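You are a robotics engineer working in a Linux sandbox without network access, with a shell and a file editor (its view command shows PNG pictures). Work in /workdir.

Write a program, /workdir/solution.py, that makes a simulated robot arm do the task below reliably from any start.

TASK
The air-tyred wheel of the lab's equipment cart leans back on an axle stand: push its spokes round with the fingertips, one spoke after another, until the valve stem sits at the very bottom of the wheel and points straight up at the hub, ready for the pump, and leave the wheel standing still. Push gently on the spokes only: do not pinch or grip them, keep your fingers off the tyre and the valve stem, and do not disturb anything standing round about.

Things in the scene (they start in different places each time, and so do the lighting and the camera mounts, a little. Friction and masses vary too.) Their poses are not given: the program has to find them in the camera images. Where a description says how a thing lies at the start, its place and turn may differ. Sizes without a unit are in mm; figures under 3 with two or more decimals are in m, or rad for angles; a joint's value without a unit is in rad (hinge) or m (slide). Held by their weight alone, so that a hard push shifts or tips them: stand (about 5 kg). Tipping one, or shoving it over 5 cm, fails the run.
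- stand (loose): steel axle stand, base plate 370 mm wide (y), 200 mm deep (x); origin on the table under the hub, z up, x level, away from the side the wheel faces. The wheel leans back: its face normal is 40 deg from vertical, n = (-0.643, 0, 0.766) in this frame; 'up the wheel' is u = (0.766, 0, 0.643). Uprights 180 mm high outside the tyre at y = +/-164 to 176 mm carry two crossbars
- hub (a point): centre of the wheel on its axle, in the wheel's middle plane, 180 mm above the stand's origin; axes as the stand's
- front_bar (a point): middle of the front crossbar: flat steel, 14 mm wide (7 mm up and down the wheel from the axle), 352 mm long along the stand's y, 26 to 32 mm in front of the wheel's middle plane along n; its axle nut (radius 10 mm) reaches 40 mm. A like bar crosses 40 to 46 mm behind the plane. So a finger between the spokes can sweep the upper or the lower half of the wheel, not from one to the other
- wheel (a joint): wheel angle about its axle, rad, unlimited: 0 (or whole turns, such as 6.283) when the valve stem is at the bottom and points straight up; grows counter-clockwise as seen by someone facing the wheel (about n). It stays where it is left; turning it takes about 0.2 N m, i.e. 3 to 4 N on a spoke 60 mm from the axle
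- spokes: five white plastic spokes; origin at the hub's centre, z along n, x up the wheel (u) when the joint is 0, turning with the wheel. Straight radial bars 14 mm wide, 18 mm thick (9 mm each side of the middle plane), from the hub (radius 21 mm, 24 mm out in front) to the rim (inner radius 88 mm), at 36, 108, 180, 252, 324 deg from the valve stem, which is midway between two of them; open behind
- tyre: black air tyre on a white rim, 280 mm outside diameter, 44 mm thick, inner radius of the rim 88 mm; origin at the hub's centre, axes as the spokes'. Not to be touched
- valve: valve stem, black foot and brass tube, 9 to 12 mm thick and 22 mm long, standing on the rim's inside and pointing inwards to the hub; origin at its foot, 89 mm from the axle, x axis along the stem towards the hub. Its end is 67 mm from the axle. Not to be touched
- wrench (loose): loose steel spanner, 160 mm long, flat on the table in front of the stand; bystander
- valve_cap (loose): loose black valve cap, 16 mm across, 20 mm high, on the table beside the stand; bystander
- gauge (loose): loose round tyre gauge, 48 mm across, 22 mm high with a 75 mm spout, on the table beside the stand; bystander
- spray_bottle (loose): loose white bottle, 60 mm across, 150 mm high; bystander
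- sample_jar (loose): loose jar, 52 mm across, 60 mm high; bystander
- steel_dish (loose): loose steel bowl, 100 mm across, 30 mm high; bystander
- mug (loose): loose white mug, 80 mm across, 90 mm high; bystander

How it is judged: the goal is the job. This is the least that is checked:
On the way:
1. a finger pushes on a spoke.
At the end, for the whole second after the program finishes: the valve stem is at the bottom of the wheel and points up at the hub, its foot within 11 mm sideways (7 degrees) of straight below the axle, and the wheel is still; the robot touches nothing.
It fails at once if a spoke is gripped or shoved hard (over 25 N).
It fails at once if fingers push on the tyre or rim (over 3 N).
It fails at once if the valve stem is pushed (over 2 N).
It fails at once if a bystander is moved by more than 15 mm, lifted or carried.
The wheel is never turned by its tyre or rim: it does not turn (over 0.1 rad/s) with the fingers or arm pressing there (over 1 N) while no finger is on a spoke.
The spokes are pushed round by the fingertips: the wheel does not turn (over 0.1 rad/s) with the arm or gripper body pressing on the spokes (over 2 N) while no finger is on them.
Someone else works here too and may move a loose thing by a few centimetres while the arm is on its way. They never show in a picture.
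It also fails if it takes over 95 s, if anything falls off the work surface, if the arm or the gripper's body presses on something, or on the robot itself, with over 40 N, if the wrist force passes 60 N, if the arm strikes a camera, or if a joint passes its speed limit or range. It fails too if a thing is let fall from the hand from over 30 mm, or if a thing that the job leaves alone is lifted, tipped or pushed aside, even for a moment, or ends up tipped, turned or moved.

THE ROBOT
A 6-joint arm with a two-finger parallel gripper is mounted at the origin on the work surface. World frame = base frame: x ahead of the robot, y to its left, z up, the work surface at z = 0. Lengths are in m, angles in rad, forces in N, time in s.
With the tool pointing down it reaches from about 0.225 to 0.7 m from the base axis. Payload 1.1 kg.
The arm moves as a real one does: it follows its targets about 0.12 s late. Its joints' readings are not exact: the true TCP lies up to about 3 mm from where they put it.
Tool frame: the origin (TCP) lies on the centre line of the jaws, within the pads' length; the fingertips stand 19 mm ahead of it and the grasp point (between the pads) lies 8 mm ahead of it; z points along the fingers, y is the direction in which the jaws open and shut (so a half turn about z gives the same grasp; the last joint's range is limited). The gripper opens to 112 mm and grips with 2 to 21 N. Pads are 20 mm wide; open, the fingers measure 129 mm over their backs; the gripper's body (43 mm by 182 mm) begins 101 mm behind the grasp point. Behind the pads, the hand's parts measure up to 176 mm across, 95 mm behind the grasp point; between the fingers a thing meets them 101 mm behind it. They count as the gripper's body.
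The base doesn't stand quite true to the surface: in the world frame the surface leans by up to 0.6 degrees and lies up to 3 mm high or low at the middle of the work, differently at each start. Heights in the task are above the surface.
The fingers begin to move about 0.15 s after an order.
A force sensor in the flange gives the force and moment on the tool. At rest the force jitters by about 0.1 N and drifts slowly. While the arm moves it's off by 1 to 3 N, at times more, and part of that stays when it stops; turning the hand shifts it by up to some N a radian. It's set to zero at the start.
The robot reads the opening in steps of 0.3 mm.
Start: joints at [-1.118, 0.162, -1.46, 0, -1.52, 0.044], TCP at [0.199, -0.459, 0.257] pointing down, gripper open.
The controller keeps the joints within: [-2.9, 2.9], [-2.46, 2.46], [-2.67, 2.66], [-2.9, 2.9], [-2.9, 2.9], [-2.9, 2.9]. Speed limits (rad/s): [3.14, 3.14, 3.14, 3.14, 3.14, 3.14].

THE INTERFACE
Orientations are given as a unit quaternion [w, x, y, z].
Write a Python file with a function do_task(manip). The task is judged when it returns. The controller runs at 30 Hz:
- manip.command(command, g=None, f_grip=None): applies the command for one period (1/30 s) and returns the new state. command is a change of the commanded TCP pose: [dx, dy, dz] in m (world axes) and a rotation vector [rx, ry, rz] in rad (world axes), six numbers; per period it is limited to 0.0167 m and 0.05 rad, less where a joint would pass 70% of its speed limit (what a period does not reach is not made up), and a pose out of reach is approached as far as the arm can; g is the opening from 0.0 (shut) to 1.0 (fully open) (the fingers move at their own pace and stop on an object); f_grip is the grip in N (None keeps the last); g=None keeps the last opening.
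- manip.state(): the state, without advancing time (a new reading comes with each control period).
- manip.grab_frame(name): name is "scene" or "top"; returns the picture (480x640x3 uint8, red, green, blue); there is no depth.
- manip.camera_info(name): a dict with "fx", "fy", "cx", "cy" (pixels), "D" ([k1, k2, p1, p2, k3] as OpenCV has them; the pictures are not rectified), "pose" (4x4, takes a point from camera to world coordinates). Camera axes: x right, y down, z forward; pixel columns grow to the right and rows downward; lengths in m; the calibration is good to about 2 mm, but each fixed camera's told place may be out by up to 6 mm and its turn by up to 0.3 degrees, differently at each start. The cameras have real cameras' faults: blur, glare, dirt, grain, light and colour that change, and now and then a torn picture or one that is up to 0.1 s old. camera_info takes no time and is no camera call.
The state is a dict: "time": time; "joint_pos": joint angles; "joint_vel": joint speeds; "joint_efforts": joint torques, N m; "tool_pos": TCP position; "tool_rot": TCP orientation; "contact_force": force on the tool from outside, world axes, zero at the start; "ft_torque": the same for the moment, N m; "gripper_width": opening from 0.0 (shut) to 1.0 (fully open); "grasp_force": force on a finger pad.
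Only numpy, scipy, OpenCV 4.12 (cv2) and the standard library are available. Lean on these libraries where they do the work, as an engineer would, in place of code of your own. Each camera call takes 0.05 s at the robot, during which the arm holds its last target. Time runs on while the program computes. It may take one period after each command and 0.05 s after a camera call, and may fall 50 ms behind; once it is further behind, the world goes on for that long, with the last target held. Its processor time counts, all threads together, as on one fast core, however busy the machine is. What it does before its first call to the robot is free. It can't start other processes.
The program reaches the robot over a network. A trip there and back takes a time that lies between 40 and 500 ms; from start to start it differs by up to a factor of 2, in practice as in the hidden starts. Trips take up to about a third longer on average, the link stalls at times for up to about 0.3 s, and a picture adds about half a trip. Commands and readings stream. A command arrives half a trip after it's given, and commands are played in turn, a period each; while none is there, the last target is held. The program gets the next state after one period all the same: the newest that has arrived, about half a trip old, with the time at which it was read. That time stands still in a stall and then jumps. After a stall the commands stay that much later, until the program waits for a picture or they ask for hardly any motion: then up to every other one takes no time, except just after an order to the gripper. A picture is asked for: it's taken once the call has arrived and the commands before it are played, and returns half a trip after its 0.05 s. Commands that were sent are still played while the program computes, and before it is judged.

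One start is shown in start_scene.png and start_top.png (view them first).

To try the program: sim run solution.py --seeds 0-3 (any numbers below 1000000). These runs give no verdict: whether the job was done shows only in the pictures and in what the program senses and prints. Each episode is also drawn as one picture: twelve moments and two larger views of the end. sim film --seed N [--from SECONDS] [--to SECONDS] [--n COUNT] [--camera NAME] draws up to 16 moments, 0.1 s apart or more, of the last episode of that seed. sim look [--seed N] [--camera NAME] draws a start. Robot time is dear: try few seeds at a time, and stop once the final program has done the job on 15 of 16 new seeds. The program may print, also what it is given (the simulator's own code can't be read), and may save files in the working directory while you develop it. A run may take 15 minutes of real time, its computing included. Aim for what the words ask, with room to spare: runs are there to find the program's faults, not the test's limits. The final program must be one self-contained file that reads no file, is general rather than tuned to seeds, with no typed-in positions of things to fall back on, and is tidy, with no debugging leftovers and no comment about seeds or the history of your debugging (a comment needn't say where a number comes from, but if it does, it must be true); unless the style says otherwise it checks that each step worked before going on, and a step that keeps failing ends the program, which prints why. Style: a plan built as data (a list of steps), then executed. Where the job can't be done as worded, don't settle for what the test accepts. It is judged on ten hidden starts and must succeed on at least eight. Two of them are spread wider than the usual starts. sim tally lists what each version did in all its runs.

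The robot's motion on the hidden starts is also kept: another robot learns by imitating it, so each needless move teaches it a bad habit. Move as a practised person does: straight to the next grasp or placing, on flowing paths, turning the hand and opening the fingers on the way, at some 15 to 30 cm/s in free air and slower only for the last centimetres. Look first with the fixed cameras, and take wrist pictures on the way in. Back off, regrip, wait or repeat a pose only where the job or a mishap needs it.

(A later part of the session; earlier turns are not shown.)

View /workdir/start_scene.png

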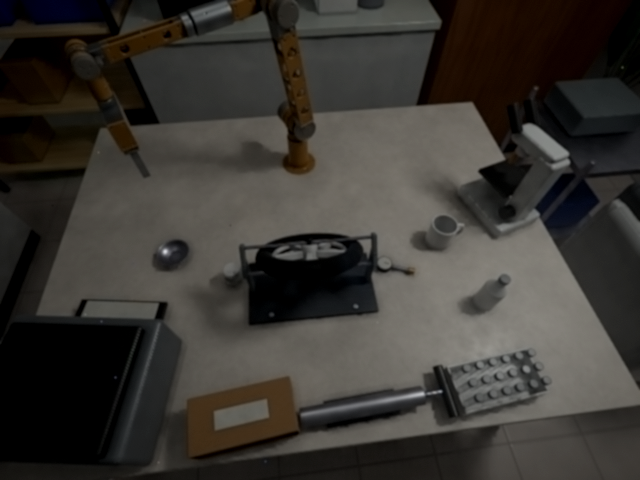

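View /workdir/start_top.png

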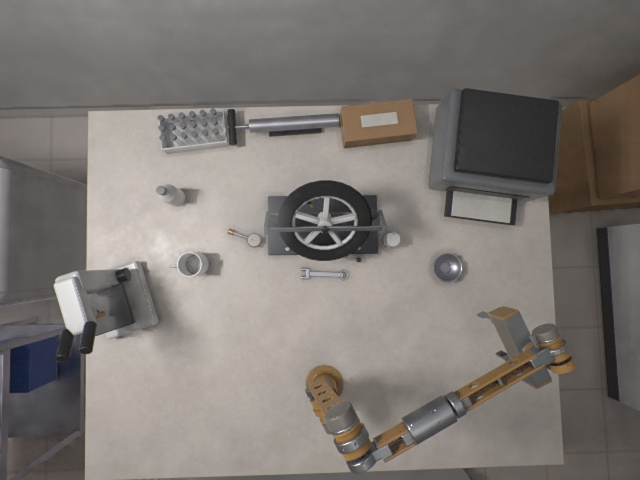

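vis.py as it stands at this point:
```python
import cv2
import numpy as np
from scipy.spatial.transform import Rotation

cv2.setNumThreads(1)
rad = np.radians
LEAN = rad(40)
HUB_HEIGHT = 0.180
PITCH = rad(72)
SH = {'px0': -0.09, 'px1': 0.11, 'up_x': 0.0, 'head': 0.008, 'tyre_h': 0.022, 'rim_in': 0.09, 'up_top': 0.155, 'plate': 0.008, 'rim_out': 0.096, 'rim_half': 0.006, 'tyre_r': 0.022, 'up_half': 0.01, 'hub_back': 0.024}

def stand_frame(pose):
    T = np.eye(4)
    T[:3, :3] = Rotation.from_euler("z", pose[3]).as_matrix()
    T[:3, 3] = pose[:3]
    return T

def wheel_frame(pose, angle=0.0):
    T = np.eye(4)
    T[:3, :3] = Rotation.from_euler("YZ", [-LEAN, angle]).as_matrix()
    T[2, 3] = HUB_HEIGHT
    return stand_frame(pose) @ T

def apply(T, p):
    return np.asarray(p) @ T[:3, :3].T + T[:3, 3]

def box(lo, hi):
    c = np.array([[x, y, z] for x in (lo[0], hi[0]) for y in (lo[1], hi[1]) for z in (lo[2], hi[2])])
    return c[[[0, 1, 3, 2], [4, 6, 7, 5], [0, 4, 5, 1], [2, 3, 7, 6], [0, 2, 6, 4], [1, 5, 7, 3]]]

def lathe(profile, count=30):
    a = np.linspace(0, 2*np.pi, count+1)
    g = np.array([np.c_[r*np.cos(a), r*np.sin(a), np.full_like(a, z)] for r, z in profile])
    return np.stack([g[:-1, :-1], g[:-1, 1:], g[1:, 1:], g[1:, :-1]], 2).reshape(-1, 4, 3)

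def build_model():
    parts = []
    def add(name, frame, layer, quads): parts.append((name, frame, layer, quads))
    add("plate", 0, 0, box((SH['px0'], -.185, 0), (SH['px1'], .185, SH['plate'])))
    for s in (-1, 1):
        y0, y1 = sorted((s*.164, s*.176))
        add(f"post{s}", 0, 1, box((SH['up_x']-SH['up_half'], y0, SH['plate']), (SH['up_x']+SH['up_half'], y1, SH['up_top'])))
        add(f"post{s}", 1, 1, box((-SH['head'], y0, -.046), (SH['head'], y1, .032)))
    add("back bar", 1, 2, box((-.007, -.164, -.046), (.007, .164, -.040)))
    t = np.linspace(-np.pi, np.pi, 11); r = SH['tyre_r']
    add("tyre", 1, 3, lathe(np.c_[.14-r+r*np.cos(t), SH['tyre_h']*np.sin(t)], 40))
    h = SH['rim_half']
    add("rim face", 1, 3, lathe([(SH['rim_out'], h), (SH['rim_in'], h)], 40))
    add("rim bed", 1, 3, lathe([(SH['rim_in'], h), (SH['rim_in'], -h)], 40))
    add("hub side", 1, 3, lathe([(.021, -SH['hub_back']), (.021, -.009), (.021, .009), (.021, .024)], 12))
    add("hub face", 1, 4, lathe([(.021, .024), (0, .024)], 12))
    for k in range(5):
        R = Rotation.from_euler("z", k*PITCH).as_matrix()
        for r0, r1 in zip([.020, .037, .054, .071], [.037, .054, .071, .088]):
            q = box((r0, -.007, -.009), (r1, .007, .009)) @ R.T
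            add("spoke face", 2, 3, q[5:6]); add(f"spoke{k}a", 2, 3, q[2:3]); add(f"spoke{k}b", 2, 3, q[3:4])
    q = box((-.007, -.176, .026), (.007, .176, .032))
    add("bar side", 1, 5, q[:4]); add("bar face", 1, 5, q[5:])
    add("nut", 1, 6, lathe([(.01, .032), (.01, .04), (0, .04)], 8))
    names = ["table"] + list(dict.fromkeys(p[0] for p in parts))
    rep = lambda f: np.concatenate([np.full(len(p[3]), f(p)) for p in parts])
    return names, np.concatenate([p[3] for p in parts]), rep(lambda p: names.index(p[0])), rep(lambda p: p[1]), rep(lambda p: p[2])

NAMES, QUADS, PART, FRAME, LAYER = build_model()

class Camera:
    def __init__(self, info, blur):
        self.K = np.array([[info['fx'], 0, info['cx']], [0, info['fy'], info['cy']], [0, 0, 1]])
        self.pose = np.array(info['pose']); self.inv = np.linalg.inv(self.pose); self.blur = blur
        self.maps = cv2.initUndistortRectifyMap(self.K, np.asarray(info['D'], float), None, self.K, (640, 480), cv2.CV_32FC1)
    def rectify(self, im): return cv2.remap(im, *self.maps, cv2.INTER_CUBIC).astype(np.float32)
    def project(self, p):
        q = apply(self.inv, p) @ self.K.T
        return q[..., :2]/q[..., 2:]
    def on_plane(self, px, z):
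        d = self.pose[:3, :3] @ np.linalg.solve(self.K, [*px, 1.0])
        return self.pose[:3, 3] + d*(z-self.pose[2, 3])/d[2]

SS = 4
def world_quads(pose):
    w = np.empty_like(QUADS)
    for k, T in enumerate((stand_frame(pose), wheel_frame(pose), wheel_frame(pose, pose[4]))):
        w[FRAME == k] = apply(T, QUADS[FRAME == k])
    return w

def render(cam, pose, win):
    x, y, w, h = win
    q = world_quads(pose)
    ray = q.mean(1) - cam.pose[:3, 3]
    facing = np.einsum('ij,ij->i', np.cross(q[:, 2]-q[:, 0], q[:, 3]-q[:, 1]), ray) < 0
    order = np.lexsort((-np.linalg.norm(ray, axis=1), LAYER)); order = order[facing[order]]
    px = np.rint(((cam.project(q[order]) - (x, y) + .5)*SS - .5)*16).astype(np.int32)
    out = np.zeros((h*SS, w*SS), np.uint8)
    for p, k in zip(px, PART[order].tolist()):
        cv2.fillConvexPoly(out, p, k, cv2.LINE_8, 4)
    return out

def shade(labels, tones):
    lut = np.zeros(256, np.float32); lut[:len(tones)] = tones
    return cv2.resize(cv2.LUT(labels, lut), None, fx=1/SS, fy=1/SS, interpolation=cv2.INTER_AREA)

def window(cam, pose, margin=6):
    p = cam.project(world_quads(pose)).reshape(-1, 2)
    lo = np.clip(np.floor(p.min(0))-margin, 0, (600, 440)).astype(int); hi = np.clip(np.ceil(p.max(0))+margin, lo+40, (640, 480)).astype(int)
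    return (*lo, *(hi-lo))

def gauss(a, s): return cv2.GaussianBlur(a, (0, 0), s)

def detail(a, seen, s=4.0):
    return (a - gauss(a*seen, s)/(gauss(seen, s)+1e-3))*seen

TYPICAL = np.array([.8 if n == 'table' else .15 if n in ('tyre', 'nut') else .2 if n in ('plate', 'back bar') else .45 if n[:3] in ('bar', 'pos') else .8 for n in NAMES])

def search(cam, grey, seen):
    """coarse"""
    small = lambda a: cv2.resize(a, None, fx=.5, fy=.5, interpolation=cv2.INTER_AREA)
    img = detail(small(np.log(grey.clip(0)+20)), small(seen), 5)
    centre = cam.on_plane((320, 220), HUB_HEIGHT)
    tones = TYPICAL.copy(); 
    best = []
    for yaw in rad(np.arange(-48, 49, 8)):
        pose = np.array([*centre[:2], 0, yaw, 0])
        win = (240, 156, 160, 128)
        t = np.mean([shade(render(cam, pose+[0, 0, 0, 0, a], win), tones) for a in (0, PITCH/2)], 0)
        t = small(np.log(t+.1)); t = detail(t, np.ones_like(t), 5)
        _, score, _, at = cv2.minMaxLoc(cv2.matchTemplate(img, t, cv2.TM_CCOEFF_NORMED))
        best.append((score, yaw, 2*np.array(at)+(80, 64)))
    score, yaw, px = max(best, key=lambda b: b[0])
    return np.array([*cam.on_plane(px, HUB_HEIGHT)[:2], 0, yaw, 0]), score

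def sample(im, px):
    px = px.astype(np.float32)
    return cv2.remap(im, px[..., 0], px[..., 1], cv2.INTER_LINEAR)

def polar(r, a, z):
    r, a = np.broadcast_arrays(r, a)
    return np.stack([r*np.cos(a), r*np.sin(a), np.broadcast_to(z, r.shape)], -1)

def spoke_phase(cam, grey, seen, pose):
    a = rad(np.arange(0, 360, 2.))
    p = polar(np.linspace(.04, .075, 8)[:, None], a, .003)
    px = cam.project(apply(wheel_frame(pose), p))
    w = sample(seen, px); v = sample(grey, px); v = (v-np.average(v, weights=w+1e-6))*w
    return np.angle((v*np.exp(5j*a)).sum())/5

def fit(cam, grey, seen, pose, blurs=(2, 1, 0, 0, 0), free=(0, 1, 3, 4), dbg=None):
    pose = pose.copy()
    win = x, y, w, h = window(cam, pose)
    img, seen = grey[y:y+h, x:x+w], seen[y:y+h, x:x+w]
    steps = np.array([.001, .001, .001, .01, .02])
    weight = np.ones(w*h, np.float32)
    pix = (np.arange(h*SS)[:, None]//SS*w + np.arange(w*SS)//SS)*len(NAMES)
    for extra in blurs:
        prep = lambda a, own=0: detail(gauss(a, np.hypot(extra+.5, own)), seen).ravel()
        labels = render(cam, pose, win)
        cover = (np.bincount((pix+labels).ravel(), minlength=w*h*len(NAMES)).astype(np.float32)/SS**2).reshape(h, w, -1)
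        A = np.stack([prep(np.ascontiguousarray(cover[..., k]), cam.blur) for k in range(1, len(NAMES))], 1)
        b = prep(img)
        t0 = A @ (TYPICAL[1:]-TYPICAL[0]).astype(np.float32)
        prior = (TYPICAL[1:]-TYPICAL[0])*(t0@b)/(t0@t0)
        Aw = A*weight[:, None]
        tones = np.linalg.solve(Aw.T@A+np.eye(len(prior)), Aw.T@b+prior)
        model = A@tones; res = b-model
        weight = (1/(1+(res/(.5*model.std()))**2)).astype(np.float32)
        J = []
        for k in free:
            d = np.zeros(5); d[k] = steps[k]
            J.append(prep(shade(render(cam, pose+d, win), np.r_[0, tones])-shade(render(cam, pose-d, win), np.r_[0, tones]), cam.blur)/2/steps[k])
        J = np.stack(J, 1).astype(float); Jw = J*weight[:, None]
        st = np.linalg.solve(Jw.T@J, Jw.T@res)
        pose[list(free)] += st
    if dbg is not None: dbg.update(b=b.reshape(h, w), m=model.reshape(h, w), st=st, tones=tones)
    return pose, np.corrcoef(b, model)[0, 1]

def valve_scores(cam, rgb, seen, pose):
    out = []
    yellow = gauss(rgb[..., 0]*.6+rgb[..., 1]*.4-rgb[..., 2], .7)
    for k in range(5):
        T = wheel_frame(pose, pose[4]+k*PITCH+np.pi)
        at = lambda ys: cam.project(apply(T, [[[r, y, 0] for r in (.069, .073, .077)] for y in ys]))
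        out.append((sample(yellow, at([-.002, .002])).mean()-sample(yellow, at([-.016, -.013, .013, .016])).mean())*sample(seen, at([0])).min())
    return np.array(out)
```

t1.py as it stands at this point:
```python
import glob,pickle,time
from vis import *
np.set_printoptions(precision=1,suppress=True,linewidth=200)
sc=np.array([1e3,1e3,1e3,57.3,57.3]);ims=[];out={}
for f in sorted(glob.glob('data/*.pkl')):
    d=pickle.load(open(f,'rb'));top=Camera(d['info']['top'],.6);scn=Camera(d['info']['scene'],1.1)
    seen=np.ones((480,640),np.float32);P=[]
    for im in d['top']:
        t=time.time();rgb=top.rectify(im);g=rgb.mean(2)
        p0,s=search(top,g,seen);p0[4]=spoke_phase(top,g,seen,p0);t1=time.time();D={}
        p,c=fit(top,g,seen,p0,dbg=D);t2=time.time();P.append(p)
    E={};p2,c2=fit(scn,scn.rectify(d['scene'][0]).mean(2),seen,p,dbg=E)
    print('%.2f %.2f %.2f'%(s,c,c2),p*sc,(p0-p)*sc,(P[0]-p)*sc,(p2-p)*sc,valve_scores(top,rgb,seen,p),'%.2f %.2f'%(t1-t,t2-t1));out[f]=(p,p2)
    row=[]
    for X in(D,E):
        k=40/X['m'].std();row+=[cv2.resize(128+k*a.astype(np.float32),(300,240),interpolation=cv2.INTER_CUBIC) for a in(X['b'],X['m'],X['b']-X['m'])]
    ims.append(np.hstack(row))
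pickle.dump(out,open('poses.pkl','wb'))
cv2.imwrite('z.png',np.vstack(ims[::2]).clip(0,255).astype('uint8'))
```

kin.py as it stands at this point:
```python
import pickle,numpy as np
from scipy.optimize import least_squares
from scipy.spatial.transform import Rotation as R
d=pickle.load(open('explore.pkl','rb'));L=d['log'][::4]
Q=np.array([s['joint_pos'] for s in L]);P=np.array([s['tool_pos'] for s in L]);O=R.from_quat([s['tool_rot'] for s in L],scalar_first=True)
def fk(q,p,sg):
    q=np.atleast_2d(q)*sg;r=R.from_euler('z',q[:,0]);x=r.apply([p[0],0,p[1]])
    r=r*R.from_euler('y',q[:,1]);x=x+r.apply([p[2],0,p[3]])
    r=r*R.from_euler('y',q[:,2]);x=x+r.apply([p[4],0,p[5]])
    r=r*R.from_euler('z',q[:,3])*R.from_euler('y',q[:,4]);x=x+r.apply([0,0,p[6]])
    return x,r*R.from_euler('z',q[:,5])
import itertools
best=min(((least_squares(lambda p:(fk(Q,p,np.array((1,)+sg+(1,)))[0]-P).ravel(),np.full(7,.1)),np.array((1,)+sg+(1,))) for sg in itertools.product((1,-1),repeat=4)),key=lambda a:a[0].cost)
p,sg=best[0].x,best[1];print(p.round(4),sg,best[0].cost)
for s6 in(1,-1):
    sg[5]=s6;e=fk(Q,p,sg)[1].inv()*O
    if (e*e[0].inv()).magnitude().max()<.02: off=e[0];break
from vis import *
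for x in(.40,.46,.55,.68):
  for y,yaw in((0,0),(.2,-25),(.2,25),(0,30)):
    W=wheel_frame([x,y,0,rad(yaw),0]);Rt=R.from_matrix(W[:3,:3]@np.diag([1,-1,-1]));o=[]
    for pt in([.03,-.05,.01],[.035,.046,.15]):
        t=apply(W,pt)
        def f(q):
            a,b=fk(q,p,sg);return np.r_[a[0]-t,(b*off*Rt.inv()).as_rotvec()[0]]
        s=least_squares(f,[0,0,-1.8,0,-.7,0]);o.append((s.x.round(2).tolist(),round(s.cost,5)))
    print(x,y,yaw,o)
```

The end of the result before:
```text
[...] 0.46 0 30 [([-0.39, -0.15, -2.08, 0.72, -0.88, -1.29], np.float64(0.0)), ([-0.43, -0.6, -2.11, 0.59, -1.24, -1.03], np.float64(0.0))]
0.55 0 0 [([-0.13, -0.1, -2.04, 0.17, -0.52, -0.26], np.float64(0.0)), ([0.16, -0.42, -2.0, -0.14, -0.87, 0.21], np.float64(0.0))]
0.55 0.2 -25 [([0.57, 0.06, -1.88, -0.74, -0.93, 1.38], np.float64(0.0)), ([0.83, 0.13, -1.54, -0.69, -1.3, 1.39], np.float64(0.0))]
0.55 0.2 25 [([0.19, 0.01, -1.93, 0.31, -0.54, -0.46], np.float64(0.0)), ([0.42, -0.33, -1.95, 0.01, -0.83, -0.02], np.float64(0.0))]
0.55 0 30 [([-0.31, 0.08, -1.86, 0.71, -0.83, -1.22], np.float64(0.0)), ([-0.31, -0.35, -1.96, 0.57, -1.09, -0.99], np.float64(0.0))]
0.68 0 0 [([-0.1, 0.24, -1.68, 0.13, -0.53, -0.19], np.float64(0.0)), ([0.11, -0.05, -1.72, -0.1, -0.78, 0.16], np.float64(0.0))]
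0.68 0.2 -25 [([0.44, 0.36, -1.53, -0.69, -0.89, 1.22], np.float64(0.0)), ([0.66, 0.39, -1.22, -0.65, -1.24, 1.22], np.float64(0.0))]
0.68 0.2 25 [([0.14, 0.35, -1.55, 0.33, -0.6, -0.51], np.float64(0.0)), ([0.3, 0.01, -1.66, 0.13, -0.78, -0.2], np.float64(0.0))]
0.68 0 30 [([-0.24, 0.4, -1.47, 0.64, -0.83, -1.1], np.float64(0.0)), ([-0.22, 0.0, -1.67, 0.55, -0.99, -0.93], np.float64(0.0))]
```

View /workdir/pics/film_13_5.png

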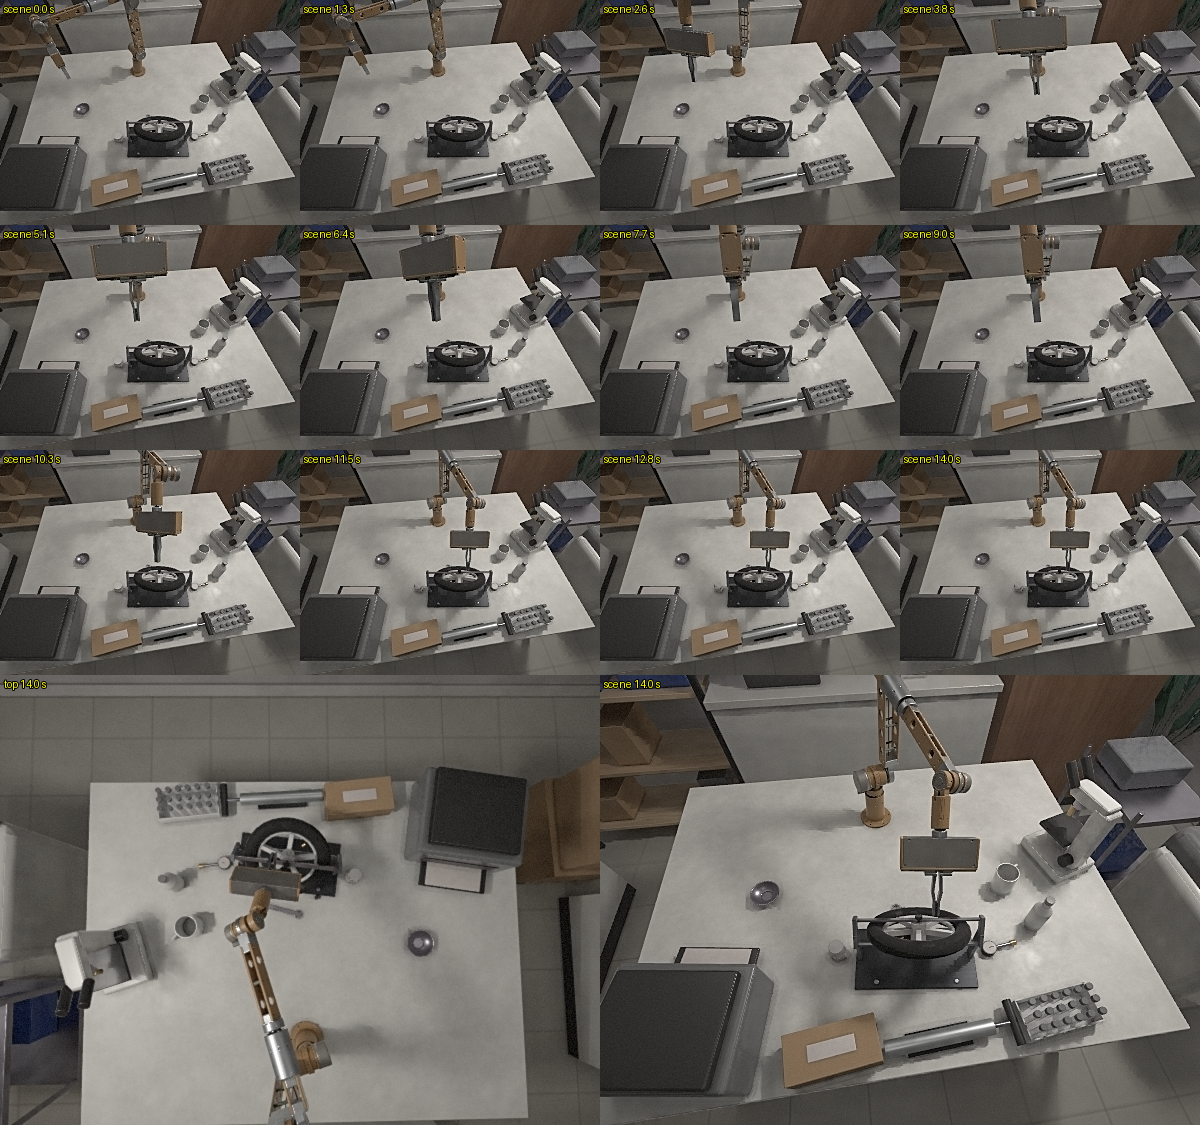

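```bash
cd /workdir; cat > solution.py <<'E'
"""Turn the cart wheel by its spokes until the valve stem is at the bottom.

The shut fingers are held square to the wheel and used as one prong. They dip between two
spokes in the upper half of the wheel and push one spoke along an arc, then the next. They
never enter the gap that holds the valve.

The wheel is measured by fitting a drawn model to the pictures. The hand is fitted in the
same pictures, which gives the wheel's place relative to the hand and so takes out most of
the cameras' and the arm's calibration errors.

Wheel frame: origin at the hub, x up the wheel, z out of its face. Bearings are counted
counter-clockwise from the top: spoke k is at wheel angle + k * PITCH, the valve at
wheel angle + pi.
"""
from collections import namedtuple

import cv2
import numpy as np
from scipy.spatial.transform import Rotation

cv2.setNumThreads(1)
rad = np.radians

# The wheel and the hand.
LEAN = rad(40)
HUB_HEIGHT = 0.180
PITCH = rad(72)
SPOKE_HALF_WIDTH = 0.007
BAR_HALF_WIDTH = 0.007
PRONG_HALF = np.array([0.010, 0.0085])  # shut fingertips: up the wheel, across the wheel
TIP_AHEAD = 0.019

# The fingertips' path; heights are in front of the wheel's middle plane.
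PUSH_RADIUS = 0.058
ENTRY_GAP = 0.012
PUSH_HEIGHT = -0.009
HOP_HEIGHT = 0.030
CLEAR_HEIGHT = 0.050
HOVER_HEIGHT = 0.070
PARK_HEIGHT = 0.130
RATE = 30
FREE_SPEED, NEAR_SPEED, DIP_SPEED, PUSH_SPEED, TOUCH_SPEED = 0.28, 0.16, 0.09, 0.065, 0.03

# Checks.
FORCE_LIMIT = 12.0
STROKE_TOLERANCE = rad(12)
GOAL_TOLERANCE = rad(3.5)
MIN_MATCH = 0.6
MAX_CAMERA_ERROR = 0.022
LOOK_TRIES = 4
MAX_REPLANS = 4


class StepFailed(Exception):
    """A step did not have its effect; the job can be planned again."""


class CannotSee(Exception):
    """The pictures do not give the measurement that is needed."""


# ---------------------------------------------------------------- geometry

# A pose is the vector (x, y, z, yaw) of the stand, the wheel angle, and (dx, dy), the level
# shift from where the arm reports the hand to where a camera sees it.
X, Y, Z, YAW, ANGLE, HAND_X, HAND_Y = range(7)


def wrap(angle):
    return (angle + np.pi) % (2 * np.pi) - np.pi


def frame(rotation, origin):
    T = np.eye(4)
    T[:3, :3], T[:3, 3] = rotation.as_matrix(), origin
    return T


def transform(T, points):
    return np.asarray(points) @ T[:3, :3].T + T[:3, 3]


def stand_frame(pose):
    return frame(Rotation.from_euler("z", pose[YAW]), pose[:3])


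def wheel_frame(pose, turned=0.0):
    return stand_frame(pose) @ frame(Rotation.from_euler("YZ", [-LEAN, turned]), (0, 0, HUB_HEIGHT))


def polar(radius, bearing, height):
    radius, bearing, height = np.broadcast_arrays(radius, bearing, height)
    return np.stack([radius * np.cos(bearing), radius * np.sin(bearing), height], -1)


# ---------------------------------------------------------------- the drawn model

STAND, AXLE, SPOKES, HAND = range(4)


def box(low, high):
    """Faces in the order -x, +x, -y, +y, -z, +z."""
    low, high = np.minimum(low, high), np.maximum(low, high)
    corners = np.array([(x, y, z) for x in (low[0], high[0]) for y in (low[1], high[1])
                        for z in (low[2], high[2])])
    return corners[[[0, 1, 3, 2], [4, 6, 7, 5], [0, 4, 5, 1], [2, 3, 7, 6], [0, 2, 6, 4], [1, 5, 7, 3]]]


def lathe(profile, count):
    """Faces of a (radius, z) profile turned about z."""
    grid = np.array([polar(r, np.linspace(0, 2 * np.pi, count + 1), z) for r, z in profile])
    return np.stack([grid[:-1, :-1], grid[:-1, 1:], grid[1:, 1:], grid[1:, :-1]], 2).reshape(-1, 4, 3)


def ring(radius, tube, sides, count):
    t = np.linspace(-np.pi, np.pi, sides + 1)
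    return lathe(np.c_[radius + tube * np.cos(t), tube * np.sin(t)], count)


def model_parts():
    """Yield (name, usual brightness, frame, drawing layer, faces); lengths in mm."""
    yield "plate", 0.2, STAND, 0, box((-90, -185, 0), (110, 185, 8))
    for side in (-1, 1):
        yield f"post {side}", 0.45, STAND, 1, box((-10, side * 164, 8), (10, side * 176, 155))
        yield f"post {side}", 0.45, AXLE, 1, box((-8, side * 164, -46), (8, side * 176, 32))
    yield "back bar", 0.2, AXLE, 2, box((-7, -164, -46), (7, 164, -40))
    yield "tyre", 0.15, AXLE, 3, ring(118, 22, 8, 36)
    yield "rim", 0.8, AXLE, 3, lathe([(97, 6), (91, 6), (89, 0), (91, -6)], 36)
    yield "hub side", 0.7, AXLE, 3, lathe([(21, z) for z in (-24, -9, 9, 24)], 10)
    for k in range(5):
        turn = frame(Rotation.from_euler("z", k * PITCH), (0, 0, 0))
        for r in range(20, 88, 17):
            faces = transform(turn, box((r, -7, -9), (r + 17, 7, 9)))
            yield "spoke face", 0.8, SPOKES, 3, faces[5:]
            yield f"spoke side {k}", 0.7, SPOKES, 3, faces[2:4]
    yield "hub face", 0.8, AXLE, 4, lathe([(21, 24), (0, 24)], 10)
    bar = box((-7, -176, 26), (7, 176, 32))
    yield "bar side", 0.45, AXLE, 5, bar[:4]
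    yield "bar face", 0.45, AXLE, 5, bar[5:]
    yield "nut", 0.15, AXLE, 6, lathe([(10, 32), (10, 40), (0, 40)], 8)
    for side in (-1, 1):
        yield "fingers", 0.25, HAND, 7, box((-10, 0, -17), (10, side * 8, 19))
        yield "fingers", 0.25, HAND, 7, box((-10, side * 4, -32), (10, side * 10, -17))
        yield "fingers", 0.25, HAND, 7, box((-10, side * 6, -83), (10, side * 12, -32))
    yield "fingers", 0.25, HAND, 8, box((-20, -34, -93), (20, 34, -83))
    body = box((-21.5, -91, -168), (21.5, 91, -93))
    yield "body side", 0.3, HAND, 9, body[:2]
    yield "body end", 0.3, HAND, 9, body[[2, 3, 5]]
    yield "body back", 0.4, HAND, 9, body[4:5]
    yield "wrist", 0.35, HAND, 10, lathe([(20, -260), (20, -168)], 10)


class Model:
    """All faces as arrays. Faces of one part share a brightness; part 0 is the table."""

    def __init__(self):
        parts = list(model_parts())
        usual = {"table": 0.8, **{p[0]: p[1] for p in parts}}
        self.names, self.usual = list(usual), np.array(list(usual.values()))
        self.faces = np.concatenate([p[4] for p in parts]) / 1000
        counts = [len(p[4]) for p in parts]
        self.part = np.repeat([self.names.index(p[0]) for p in parts], counts)
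        self.frame = np.repeat([p[2] for p in parts], counts)
        self.layer = np.repeat([p[3] for p in parts], counts)

    def placed(self, pose, tool):
        """The faces in the world, with their indices; without a tool frame there is no hand."""
        frames = [stand_frame(pose), wheel_frame(pose), wheel_frame(pose, pose[ANGLE])]
        if tool is not None:
            frames.append(frame(Rotation.identity(), (pose[HAND_X], pose[HAND_Y], 0)) @ tool)
        index = [np.flatnonzero(self.frame == k) for k in range(len(frames))]
        return np.concatenate([transform(T, self.faces[i]) for T, i in zip(frames, index)]), np.concatenate(index)


MODEL = Model()
FINE = 4  # drawing pixels per picture pixel


class Camera:
    def __init__(self, manip, name, blur):
        info = manip.camera_info(name)
        self.manip, self.name, self.blur = manip, name, blur
        self.K = np.array([[info["fx"], 0, info["cx"]], [0, info["fy"], info["cy"]], [0, 0, 1]])
        self.to_world = np.array(info["pose"])
        self.from_world = np.linalg.inv(self.to_world)
        self.centre = self.to_world[:3, 3]
        self.maps = cv2.initUndistortRectifyMap(self.K, np.asarray(info["D"], float), None, self.K,
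                                                (640, 480), cv2.CV_32FC1)

    def picture(self):
        return cv2.remap(self.manip.grab_frame(self.name), *self.maps, cv2.INTER_CUBIC).astype(np.float32)

    def project(self, points):
        p = transform(self.from_world, points) @ self.K.T
        return p[..., :2] / p[..., 2:]

    def point_at_height(self, pixel, z):
        ray = self.to_world[:3, :3] @ np.linalg.solve(self.K, [*pixel, 1.0])
        return self.centre + ray * (z - self.centre[2]) / ray[2]

    def sample(self, image, points):
        pixels = self.project(points).astype(np.float32)
        return cv2.remap(image, pixels[..., 0], pixels[..., 1], cv2.INTER_LINEAR)

    def window(self, pose, tool, margin=8):
        """(x, y, width, height) of the part of the picture that shows the model."""
        faces, index = MODEL.placed(pose, tool)
        pixels = self.project(faces[MODEL.part[index] != MODEL.names.index("wrist")]).reshape(-1, 2)
        low = np.clip(pixels.min(0) - margin, 0, (600, 440)).astype(int)
        high = np.clip(pixels.max(0) + margin, low + 40, (640, 480)).astype(int)
        return (*low, *(high - low))

    def draw(self, pose, tool, window):
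        """Part numbers over the window, painted from back to front."""
        x, y, width, height = window
        faces, index = MODEL.placed(pose, tool)
        rays = faces.mean(1) - self.centre
        normals = np.cross(faces[:, 2] - faces[:, 0], faces[:, 3] - faces[:, 1])
        order = np.lexsort((-np.linalg.norm(rays, axis=1), MODEL.layer[index]))
        order = order[(normals * rays).sum(1)[order] < 0]
        corners = ((self.project(faces[order]) - (x, y) + 0.5) * FINE - 0.5) * 16
        labels = np.zeros((height * FINE, width * FINE), np.uint8)
        for face, part in zip(np.rint(corners).astype(np.int32), MODEL.part[index[order]].tolist()):
            cv2.fillConvexPoly(labels, face, part, cv2.LINE_8, 4)
        return labels

    def unhidden(self, tool):
        """1 where the hand does not hide the scene, else 0."""
        mask = np.ones((480, 640), np.float32)
        if tool is not None:
            for face in self.project(transform(tool, MODEL.faces[MODEL.frame == HAND])):
                cv2.fillConvexPoly(mask, np.rint(face).astype(np.int32), 0)
        return cv2.erode(mask, np.ones((7, 7), np.uint8))


# ---------------------------------------------------------------- measuring

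def smooth(image, sigma):
    return cv2.GaussianBlur(image, (0, 0), sigma)


def shrink(image, factor):
    return cv2.resize(image, None, fx=1 / factor, fy=1 / factor, interpolation=cv2.INTER_AREA)


def shade(labels, tones):
    table = np.zeros(256, np.float32)
    table[:len(tones)] = tones
    return shrink(cv2.LUT(labels, table), FINE)


def search_stand(camera, grey, visible, guess, yaws, reach):
    """Rough stand pose: the best template match within `reach` pixels of the guess."""
    image, visible = shrink(np.log(grey.clip(0) + 20), 2), shrink(visible, 2)
    image = (image - smooth(image * visible, 5) / (smooth(visible, 5) + 1e-3)) * visible
    half = np.array([38, 28])
    hub_pixel = camera.project(wheel_frame(guess)[:3, 3])
    middle = np.rint(hub_pixel / 2).astype(int)
    low = np.clip(middle - half - reach // 2, 0, (320, 240) - 2 * half)
    high = np.maximum(middle + half + reach // 2, low + 2 * half)
    image = image[low[1]:high[1], low[0]:high[0]]
    tones = np.where([name.startswith("spoke") for name in MODEL.names], 0.25, MODEL.usual)
    matches = []
    for yaw in yaws:
        pose = guess.copy()
        pose[YAW] = yaw
        labels = camera.draw(pose, None, (*2 * (middle - half), *4 * half))
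        template = shrink(np.log(shade(labels, tones) + 0.1), 2)
        scores = cv2.matchTemplate(image, template - smooth(template, 5), cv2.TM_CCOEFF_NORMED)
        _, score, _, corner = cv2.minMaxLoc(scores)
        found = hub_pixel + 2 * (low + corner + half - middle)
        pose[:2] = camera.point_at_height(found, pose[Z] + HUB_HEIGHT)[:2]
        matches.append((score, pose))
    return max(matches, key=lambda match: match[0])[1]


def spoke_phase(camera, grey, visible, pose):
    """Rough wheel angle, up to a multiple of PITCH."""
    bearings = rad(np.arange(0, 360, 2))
    points = transform(wheel_frame(pose), polar(np.linspace(0.040, 0.075, 8)[:, None], bearings, 0.003))
    values, weights = camera.sample(grey, points), camera.sample(visible, points) + 1e-6
    values = (values - np.average(values, weights=weights)) * weights
    return np.angle((values * np.exp(5j * bearings)).sum()) / 5


def fit_model(camera, grey, pose, tool, blurs=(2.5, 1.5, 1.0, 0.5, 0.5)):
    """Refine the pose by robust Gauss-Newton steps on band-passed pictures, coarse to fine.

    Each part's brightness is fitted too, so the lighting need not be known.
    """
    deltas = {X: 0.001, Y: 0.001, YAW: 0.008, ANGLE: 0.02}
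    if tool is not None:
        deltas.update({HAND_X: 0.001, HAND_Y: 0.001})
    pose = pose.copy()
    window = x, y, width, height = camera.window(pose, tool)
    usual = (MODEL.usual - MODEL.usual[0])[1:].astype(np.float32)
    weights = np.ones(width * height, np.float32)
    for blur in blurs:
        def band(image, lens_blur=camera.blur):
            image = smooth(image, np.hypot(blur, lens_blur))
            return (image - smooth(image, 4)).ravel()

        seen = band(grey[y:y + height, x:x + width], 0)
        labels = camera.draw(pose, tool, window)
        parts = np.stack([band(shrink(cv2.compare(labels, k, cv2.CMP_EQ), FINE).astype(np.float32) / 255)
                          for k in range(1, len(MODEL.names))], 1)
        plain = parts @ usual
        prior = usual * (plain @ seen) / (plain @ plain)
        weighted = parts.T * weights
        tones = np.linalg.solve(weighted @ parts + np.eye(len(usual), dtype=np.float32), weighted @ seen + prior)
        drawn = parts @ tones
        residual = seen - drawn
        weights = 1 / (1 + (residual / (0.7 * drawn.std() + 1e-3)) ** 2)
        tones = np.r_[0, tones]
        base = shade(labels, tones)
        slopes = np.array([band(shade(camera.draw(pose + d * np.eye(7)[k], tool, window), tones) - base) / d
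                           for k, d in deltas.items()], float)
        step = np.linalg.lstsq((slopes * weights) @ slopes.T, (slopes * weights) @ residual, rcond=None)[0]
        limit = 8 * np.array(list(deltas.values()))
        pose[list(deltas)] += np.clip(step, -limit, limit)
    match = np.corrcoef(seen, drawn)[0, 1]
    if not match > MIN_MATCH:
        raise CannotSee(f"the wheel is not clear in the {camera.name} picture (match {match:.2f})")
    return pose


def valve_angle(camera, picture, visible, pose):
    """The wheel angle that puts the valve in the gap where brass shows, or None if unclear."""
    yellow = smooth(picture @ np.float32([0.6, 0.4, -1.0]), 0.7)
    offsets = (-0.002, 0.002, -0.016, -0.013, 0.013, 0.016)
    patch = [[(r, offset, 0) for r in (0.069, 0.073, 0.077)] for offset in offsets]
    angles = pose[ANGLE] + PITCH * np.arange(5)
    scores = []
    for angle in angles:
        points = transform(wheel_frame(pose, angle + np.pi), patch)
        values = camera.sample(yellow, points)
        scores.append((values[:2].mean() - values[2:].mean()) * camera.sample(visible, points).min())
    second, best = np.argsort(scores)[-2:]
    return wrap(angles[best]) if scores[best] > max(6, 2 * scores[second]) else None


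def retried(measure):
    for tries_left in reversed(range(LOOK_TRIES)):
        try:
            return measure()
        except CannotSee:
            if not tries_left:
                raise


class Eyes:
    """Keeps `pose`, the stand and wheel in the arm's own coordinates, up to date."""

    def __init__(self, manip):
        self.top, self.scene = Camera(manip, "top", 0.6), Camera(manip, "scene", 1.1)
        self.pose = None
        self.top_pose = None  # the same as the top camera alone has it
        self.matched_to_hand = False

    def first_look(self):
        camera = self.top
        picture = camera.picture()
        grey, visible = picture.mean(2), camera.unhidden(None)
        pose = np.zeros(7)
        pose[:2] = camera.point_at_height(camera.K[:2, 2], HUB_HEIGHT)[:2]
        pose = search_stand(camera, grey, visible, pose, rad(np.arange(-36, 37, 12)), 640)
        pose = search_stand(camera, grey, visible, pose, rad(np.arange(-48, 49, 6)), 12)
        pose[ANGLE] = spoke_phase(camera, grey, visible, pose)
        pose = fit_model(camera, grey, pose, None)
        angle = valve_angle(camera, picture, visible, pose)
        if angle is None:
            raise CannotSee("the valve stem does not show")
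        pose[ANGLE] = angle
        self.pose, self.top_pose = pose, pose.copy()

    def look(self, tool, expected_angle):
        """Measure again with the hand at rest near the wheel."""
        camera = self.top
        picture = camera.picture()
        grey, visible = picture.mean(2), camera.unhidden(tool)
        yaws = self.top_pose[YAW] + rad(np.arange(-15, 16, 5))
        pose = search_stand(camera, grey, visible, self.top_pose, yaws, 30)
        pose[ANGLE] = spoke_phase(camera, grey, visible, pose)
        pose = fit_model(camera, grey, pose, tool)
        angle = valve_angle(camera, picture, visible, pose)
        if angle is None:
            angle = wrap(expected_angle + wrap(5 * (pose[ANGLE] - expected_angle)) / 5)
        pose[ANGLE] = angle
        if self.matched_to_hand and np.linalg.norm(pose[:2] - self.top_pose[:2]) < 0.004:
            self.pose[ANGLE] = angle
        else:
            self.pose = self.relative_to_hand(pose, tool)
            self.top_pose, self.matched_to_hand = pose, True

    def relative_to_hand(self, top_pose, tool):
        """Cross the cameras' lines of sight to the hub, each shifted by its error on the hand."""
        grey = self.scene.picture().mean(2)
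        scene_pose = top_pose.copy()
        scene_pose[HAND_X:] = 0
        scene_pose = fit_model(self.scene, grey, scene_pose, tool, (3.0, 3.0, 2.0, 1.5, 1.0, 0.5))
        rows, values, shifts = [[[0, 0, 0.2]]], [[0.2 * HUB_HEIGHT]], []
        for camera, pose in ((self.top, top_pose), (self.scene, scene_pose)):
            shifts.append(np.linalg.norm(pose[HAND_X:]))
            hub = wheel_frame(pose)[:3, 3] - (*pose[HAND_X:], 0)
            ray = (hub - camera.centre) / np.linalg.norm(hub - camera.centre)
            rows.append(np.eye(3) - np.outer(ray, ray))
            values.append(rows[-1] @ hub)
        hub, misfit = np.linalg.lstsq(np.concatenate(rows), np.concatenate(values), rcond=None)[:2]
        if max(shifts) > MAX_CAMERA_ERROR or np.sqrt(misfit[0]) > 0.004:
            raise CannotSee("the two cameras disagree about where the wheel is")
        return np.r_[hub - (0, 0, HUB_HEIGHT), top_pose[YAW], top_pose[ANGLE], 0, 0]


# ---------------------------------------------------------------- moving

class Arm:
    """Streams smooth paths of the fingertips, with the fingers shut."""

    def __init__(self, manip):
        self.manip = manip
        self.read_pose()

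    def read_pose(self):
        state = self.manip.state()
        self.position = np.array(state["tool_pos"])
        self.rotation = Rotation.from_quat(np.roll(state["tool_rot"], -1))

    @property
    def tool(self):
        return frame(self.rotation, self.position)

    @property
    def tip(self):
        return transform(self.tool, (0, 0, TIP_AHEAD))

    def hold(self, seconds):
        for _ in range(round(seconds * RATE)):
            self.manip.command(np.zeros(6))

    def glide(self, points, speeds, rotation, blend=0.25, force_limit=FORCE_LIMIT):
        """Pass the points, each reached at its speed, rounding corners over `blend` seconds."""
        points = np.vstack([self.tip, points])
        times = np.r_[0, np.cumsum(np.linalg.norm(np.diff(points, axis=0), axis=1) / speeds + 1e-6)]
        turn = (rotation * self.rotation.inv()).as_rotvec()
        duration = max(times[-1], np.linalg.norm(turn) / 0.9)
        fractions = np.linspace(0, 1, int(np.ceil(duration * RATE)) + 1)
        path = np.c_[np.array([np.interp(fractions, times / times[-1], axis) for axis in points.T]).T,
                     np.outer(fractions, turn)]
        kernel = np.hanning(round(blend * RATE) + 2)[1:-1]
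        moves = np.array([np.convolve(axis, kernel / kernel.sum()) for axis in np.diff(path, axis=0).T]).T
        rest_force = np.array(self.manip.state()["contact_force"])
        for move in moves:
            rotation = Rotation.from_rotvec(move[3:]) * self.rotation
            position = self.tip + move[:3] - rotation.apply((0, 0, TIP_AHEAD))
            state = self.manip.command(np.r_[position - self.position, move[3:]], g=0.0, f_grip=5.0)
            self.position, self.rotation = position, rotation
            force = np.linalg.norm(state["contact_force"] - rest_force)
            if force > force_limit:
                raise StepFailed(f"the hand met a force of {force:.0f} N")


# ---------------------------------------------------------------- the plan

Stroke = namedtuple("Stroke", "spoke direction goal")  # push this spoke until the wheel angle is `goal`
Step = namedtuple("Step", "action stroke", defaults=[None])


def make_plan(angle):
    """Steps that turn the wheel from `angle` to zero by the shorter way.

    The spokes pushed are those that follow the valve, so the fingers stay out of its gap.
    Two strokes end at the same place, so the error seen after the first corrects the second.
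    """
    direction = 1 if angle < 0 else -1
    if abs(angle) > rad(90):
        strokes = [Stroke(2 * direction, direction, -direction * PITCH), Stroke(direction, direction, 0.0)]
    elif abs(angle) > rad(20):
        strokes = [Stroke(direction, direction, 0.0)]
    else:
        strokes = [Stroke(0, direction, 0.0)]
    plan = []
    for stroke in strokes:
        plan += [Step("move_over", stroke), Step("check_wheel"), Step("push", stroke)]
    return plan + [Step("withdraw"), Step("check_goal")]


def prong_bearing(spoke_bearing, direction, gap=0.0):
    """Bearing of the fingertips when they are `gap` behind the spoke."""
    half_width = PRONG_HALF @ np.abs([np.sin(spoke_bearing), np.cos(spoke_bearing)])
    return spoke_bearing - direction * np.arcsin((SPOKE_HALF_WIDTH + half_width + gap) / PUSH_RADIUS)


def entry_bearing(spoke_bearing, direction):
    """Where to dip in behind the spoke, sharing the room between the spoke and the crossbar."""
    gaps = np.linspace(0.003, ENTRY_GAP, 19)
    bearings = prong_bearing(spoke_bearing, direction, gaps)
    to_bar = PUSH_RADIUS * np.cos(bearings) - BAR_HALF_WIDTH - PRONG_HALF[0]
    return bearings[np.argmax(np.minimum(gaps, to_bar))]


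class Job:
    """The actions that the plan's steps name."""

    def __init__(self, manip):
        self.eyes, self.arm = Eyes(manip), Arm(manip)
        retried(self.eyes.first_look)
        self.angle = self.eyes.pose[ANGLE]  # as last seen, or as the last stroke should have left it
        self.last_stroke = None  # until its result has been seen
        self.overtravel = {}  # by the place where a stroke ends
        self.way_out = []  # leads the fingertips out from between the spokes

    def run(self, step):
        getattr(self, step.action)(*([step.stroke] if step.stroke else []))

    def tip_on_wheel(self):
        return transform(np.linalg.inv(wheel_frame(self.eyes.pose)), self.arm.tip)

    def glide(self, points, speeds, **options):
        """Move through points of the wheel frame, with the fingers square to the wheel."""
        T = wheel_frame(self.eyes.pose)
        rotation = Rotation.from_matrix(T[:3, :3] * (1, -1, -1))
        self.arm.glide(transform(T, points), np.array(speeds), rotation, **options)

    def leave_to(self, point, speed):
        points, self.way_out = self.way_out + [point], []
        self.glide(points, [DIP_SPEED] * (len(points) - 1) + [speed], force_limit=np.inf)

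    def stroke_bearings(self, stroke):
        """The spoke's bearing now and at the end of the stroke."""
        return wrap(self.angle + stroke.spoke * PITCH), stroke.goal + stroke.spoke * PITCH

    @staticmethod
    def end_place(stroke):
        return stroke.direction, round(stroke.goal / PITCH) + stroke.spoke

    def move_over(self, stroke):
        entry = entry_bearing(self.stroke_bearings(stroke)[0], stroke.direction)
        if self.way_out:
            self.leave_to(polar(PUSH_RADIUS, entry, HOP_HEIGHT), NEAR_SPEED)
            return
        start, end = self.tip_on_wheel(), polar(PUSH_RADIUS, entry, HOVER_HEIGHT)
        distance = np.linalg.norm(end - start)
        bend = end + (0, 0, 0.2 * distance)
        t = np.linspace(0, 1, 31)[1:, None]
        curve = (1 - t) ** 2 * start + 2 * t * (1 - t) * bend + t ** 2 * end
        speeds = np.interp(np.linalg.norm(curve - end, axis=1), (0.02, 0.10), (NEAR_SPEED, FREE_SPEED))
        self.glide(curve, speeds, blend=0.6 if distance > 0.2 else 0.3)

    def look(self):
        """Measure the wheel; return how far it is from the angle expected."""
        self.arm.hold(0.2)
        self.arm.read_pose()
        retried(lambda: self.eyes.look(self.arm.tool, self.angle))
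        miss = wrap(self.eyes.pose[ANGLE] - self.angle)
        if self.last_stroke and abs(miss) < STROKE_TOLERANCE:
            place = self.end_place(self.last_stroke)
            self.overtravel[place] = np.clip(self.overtravel.get(place, 0.0) - miss, -rad(8), rad(8))
        self.angle, self.last_stroke = self.eyes.pose[ANGLE], None
        return miss

    def check_wheel(self):
        miss = self.look()
        if abs(miss) > STROKE_TOLERANCE:
            raise StepFailed(f"the wheel is {np.degrees(miss):.0f} deg from where it should be")

    def push(self, stroke):
        start, end = self.stroke_bearings(stroke)
        direction = stroke.direction
        entry = entry_bearing(start, direction)
        stop = prong_bearing(end, direction) + self.overtravel.get(self.end_place(stroke), 0.0)

        tip, above = self.tip_on_wheel(), polar(PUSH_RADIUS, entry, HOP_HEIGHT)
        if np.linalg.norm((tip - above)[:2]) < 0.008:
            above[2] = min(tip[2], HOP_HEIGHT)
        else:
            above[2] = CLEAR_HEIGHT
        arc = np.linspace(entry, stop, 60)
        past_touch = (arc - prong_bearing(start, direction)) * direction
        arc_speeds = np.interp(past_touch, rad([-9, -5, 4, 14]), (PUSH_SPEED, TOUCH_SPEED, TOUCH_SPEED, PUSH_SPEED))
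        arc_speeds = np.minimum(arc_speeds, np.interp(abs(arc - stop), rad([0, 10]), (TOUCH_SPEED, PUSH_SPEED)))
        self.angle, self.last_stroke = stroke.goal, stroke
        try:
            self.glide([above, *polar(PUSH_RADIUS, arc, PUSH_HEIGHT)], [DIP_SPEED, DIP_SPEED, *arc_speeds[1:]])
            self.arm.hold(0.1)
        except StepFailed:
            self.angle, self.last_stroke = self.angle_after_stop(stroke, start, end), None
            raise
        finally:
            tip = self.tip_on_wheel()
            eased = np.arctan2(tip[1], tip[0]) - direction * (0.004 / PUSH_RADIUS)
            self.way_out = [polar(PUSH_RADIUS, eased, tip[2] + 0.004),
                            polar(PUSH_RADIUS, eased, max(tip[2], HOP_HEIGHT))]

    def angle_after_stop(self, stroke, start, end):
        """Rough wheel angle after a stroke that was broken off."""
        tip = self.tip_on_wheel()
        reached = np.arctan2(tip[1], tip[0]) + end - prong_bearing(end, stroke.direction)
        return wrap(np.clip(reached, *sorted((start, end))) - stroke.spoke * PITCH)

    def withdraw(self):
        over = self.way_out[-1] if self.way_out else self.tip_on_wheel()
        self.leave_to((*over[:2], PARK_HEIGHT), NEAR_SPEED)

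    def check_goal(self):
        self.look()
        if abs(self.angle) > GOAL_TOLERANCE:
            raise StepFailed(f"the valve is {np.degrees(self.angle):.1f} deg from the bottom")

    def recover(self):
        """Get the fingers clear and see how the wheel stands."""
        if self.way_out:
            self.withdraw()
            self.look()


def do_task(manip):
    try:
        job = Job(manip)
        for _ in range(1 + MAX_REPLANS):
            try:
                if abs(job.angle) > GOAL_TOLERANCE:
                    for step in make_plan(job.angle):
                        job.run(step)
                print(f"Done: the valve is {abs(np.degrees(job.angle)):.1f} deg from the bottom.")
                return
            except StepFailed as failure:
                print(f"Step '{step.action}' failed: {failure}.")
                job.recover()
        job.withdraw()
        print("Stopped: the steps keep failing.")
    except CannotSee as failure:
        print(f"Stopped: {failure}.")
E
cat > wrap_tail.py <<'E'

# ======== recording wrapper (development only)
import pickle as _pk, time as _tm
_real_task = do_task
class _Rec:
    def __init__(s,m): s.m=m; s.log=[]; s.shots=[]; s.fits=[]
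    def command(s,c,**k): st=s.m.command(c,**k); s.log.append((np.array(c),st)); return st
    def state(s): return s.m.state()
    def camera_info(s,n): return s.m.camera_info(n)
    def grab_frame(s,n): im=s.m.grab_frame(n); s.shots.append((n,im,s.m.state())); return im
def do_task(m):
    global fit_model
    r=_Rec(m); sc=np.array([1e3,1e3,1e3,57.3,57.3,1e3,1e3]); np.set_printoptions(precision=1,suppress=True,linewidth=200)
    f0=fit_model; run0=Job.run
    def fm(c,g,p,t,*a):
        try: q=f0(c,g,p,t,*a)
        except CannotSee as e: print('  ',e); raise
        print('   fit',c.name,q*sc); r.fits.append((c.name,len(r.shots)-1,p,t,q)); return q
    def run(j,st):
        n=len(r.log); p0=j.eyes.pose.copy()
        try: run0(j,st)
        finally:
            F=np.array([s['contact_force'] for _,s in r.log[max(n-1,0):]])
            print('%.1f'%m.state()['time'],st.action,'dF %.1f'%np.linalg.norm(F-F[0],axis=1).max(),j.eyes.pose[:5]*sc[:5] if 'check' in st.action else '')
    fit_model=fm; Job.run=run
    try: _real_task(r)
    finally:
        fit_model=f0; Job.run=run0
        _pk.dump(dict(log=r.log,shots=r.shots,fits=r.fits,info={c:m.camera_info(c) for c in('top','scene')}),open('/workdir/runs/r_%d.pkl'%(_tm.time_ns()//1000),'wb'))
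E
mkdir -p runs
cat > t3.py <<'E'
import glob,pickle,time
from solution import *
np.set_printoptions(precision=1,suppress=True,linewidth=200);sc=np.array([1e3,1e3,1e3,57.3,57.3,1e3,1e3])
class M:
    def __init__(s,info,ims): s.info=info;s.ims=ims
    def camera_info(s,n): return s.info[n]
    def grab_frame(s,n): return s.ims[n]
if __name__=='__main__':
  for i,f in enumerate(sorted(glob.glob('data/*.pkl'))):
    d=pickle.load(open(f,'rb'));m=M(d['info'],{'top':d['top'][0]});e=Eyes(m);t=time.time();e.first_look();print(e.pose*sc,round(time.time()-t,2))
    if i==5:
        s=pickle.load(open('explore.pkl','rb'))['shots'][2];m.ims={'top':s[1],'scene':s[2]}
        tool=frame(Rotation.from_quat(np.roll(s[0]['tool_rot'],-1)),s[0]['tool_pos']);t=time.time()
        e.look(tool,e.pose[4]);print('  look',e.top_pose*sc,e.pose*sc,time.time()-t)
E
OMP_NUM_THREADS=1 python3 t3.py
```

```text
[627.5 183.3   0.   15.5 162.7   0.    0. ] 0.3
[ 528.9   -2.     0.   -16.8 -152.     0.     0. ] 0.29
[ 631.2   35.5    0.   -13.9 -171.7    0.     0. ] 0.26
[604.9  36.1   0.    2.9 143.2   0.    0. ] 0.28
[ 626.5  -65.5    0.   -14.5 -170.7    0.     0. ] 0.28
[624.7  57.7   0.   -7.6 139.1   0.    0. ] 0.3
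  look [624.2  57.7   0.   -7.5 139.3  -2.5   0.5] [627.6  56.9  -4.2  -7.5 139.3   0.    0. ] 0.8505620956420898
[ 583.3   53.2    0.    -4.  -136.1    0.     0. ] 0.26
[490.9  18.6   0.   -9.  161.6   0.    0. ] 0.27
[ 632.3   22.2    0.     9.6 -161.1    0.     0. ] 0.29
[ 500.3   73.5    0.     9.9 -146.8    0.     0. ] 0.28
[ 553.4 -157.9    0.   -12.1 -179.1    0.     0. ] 0.27
[463.3  94.6   0.  -16.2 148.3   0.    0. ] 0.28
```

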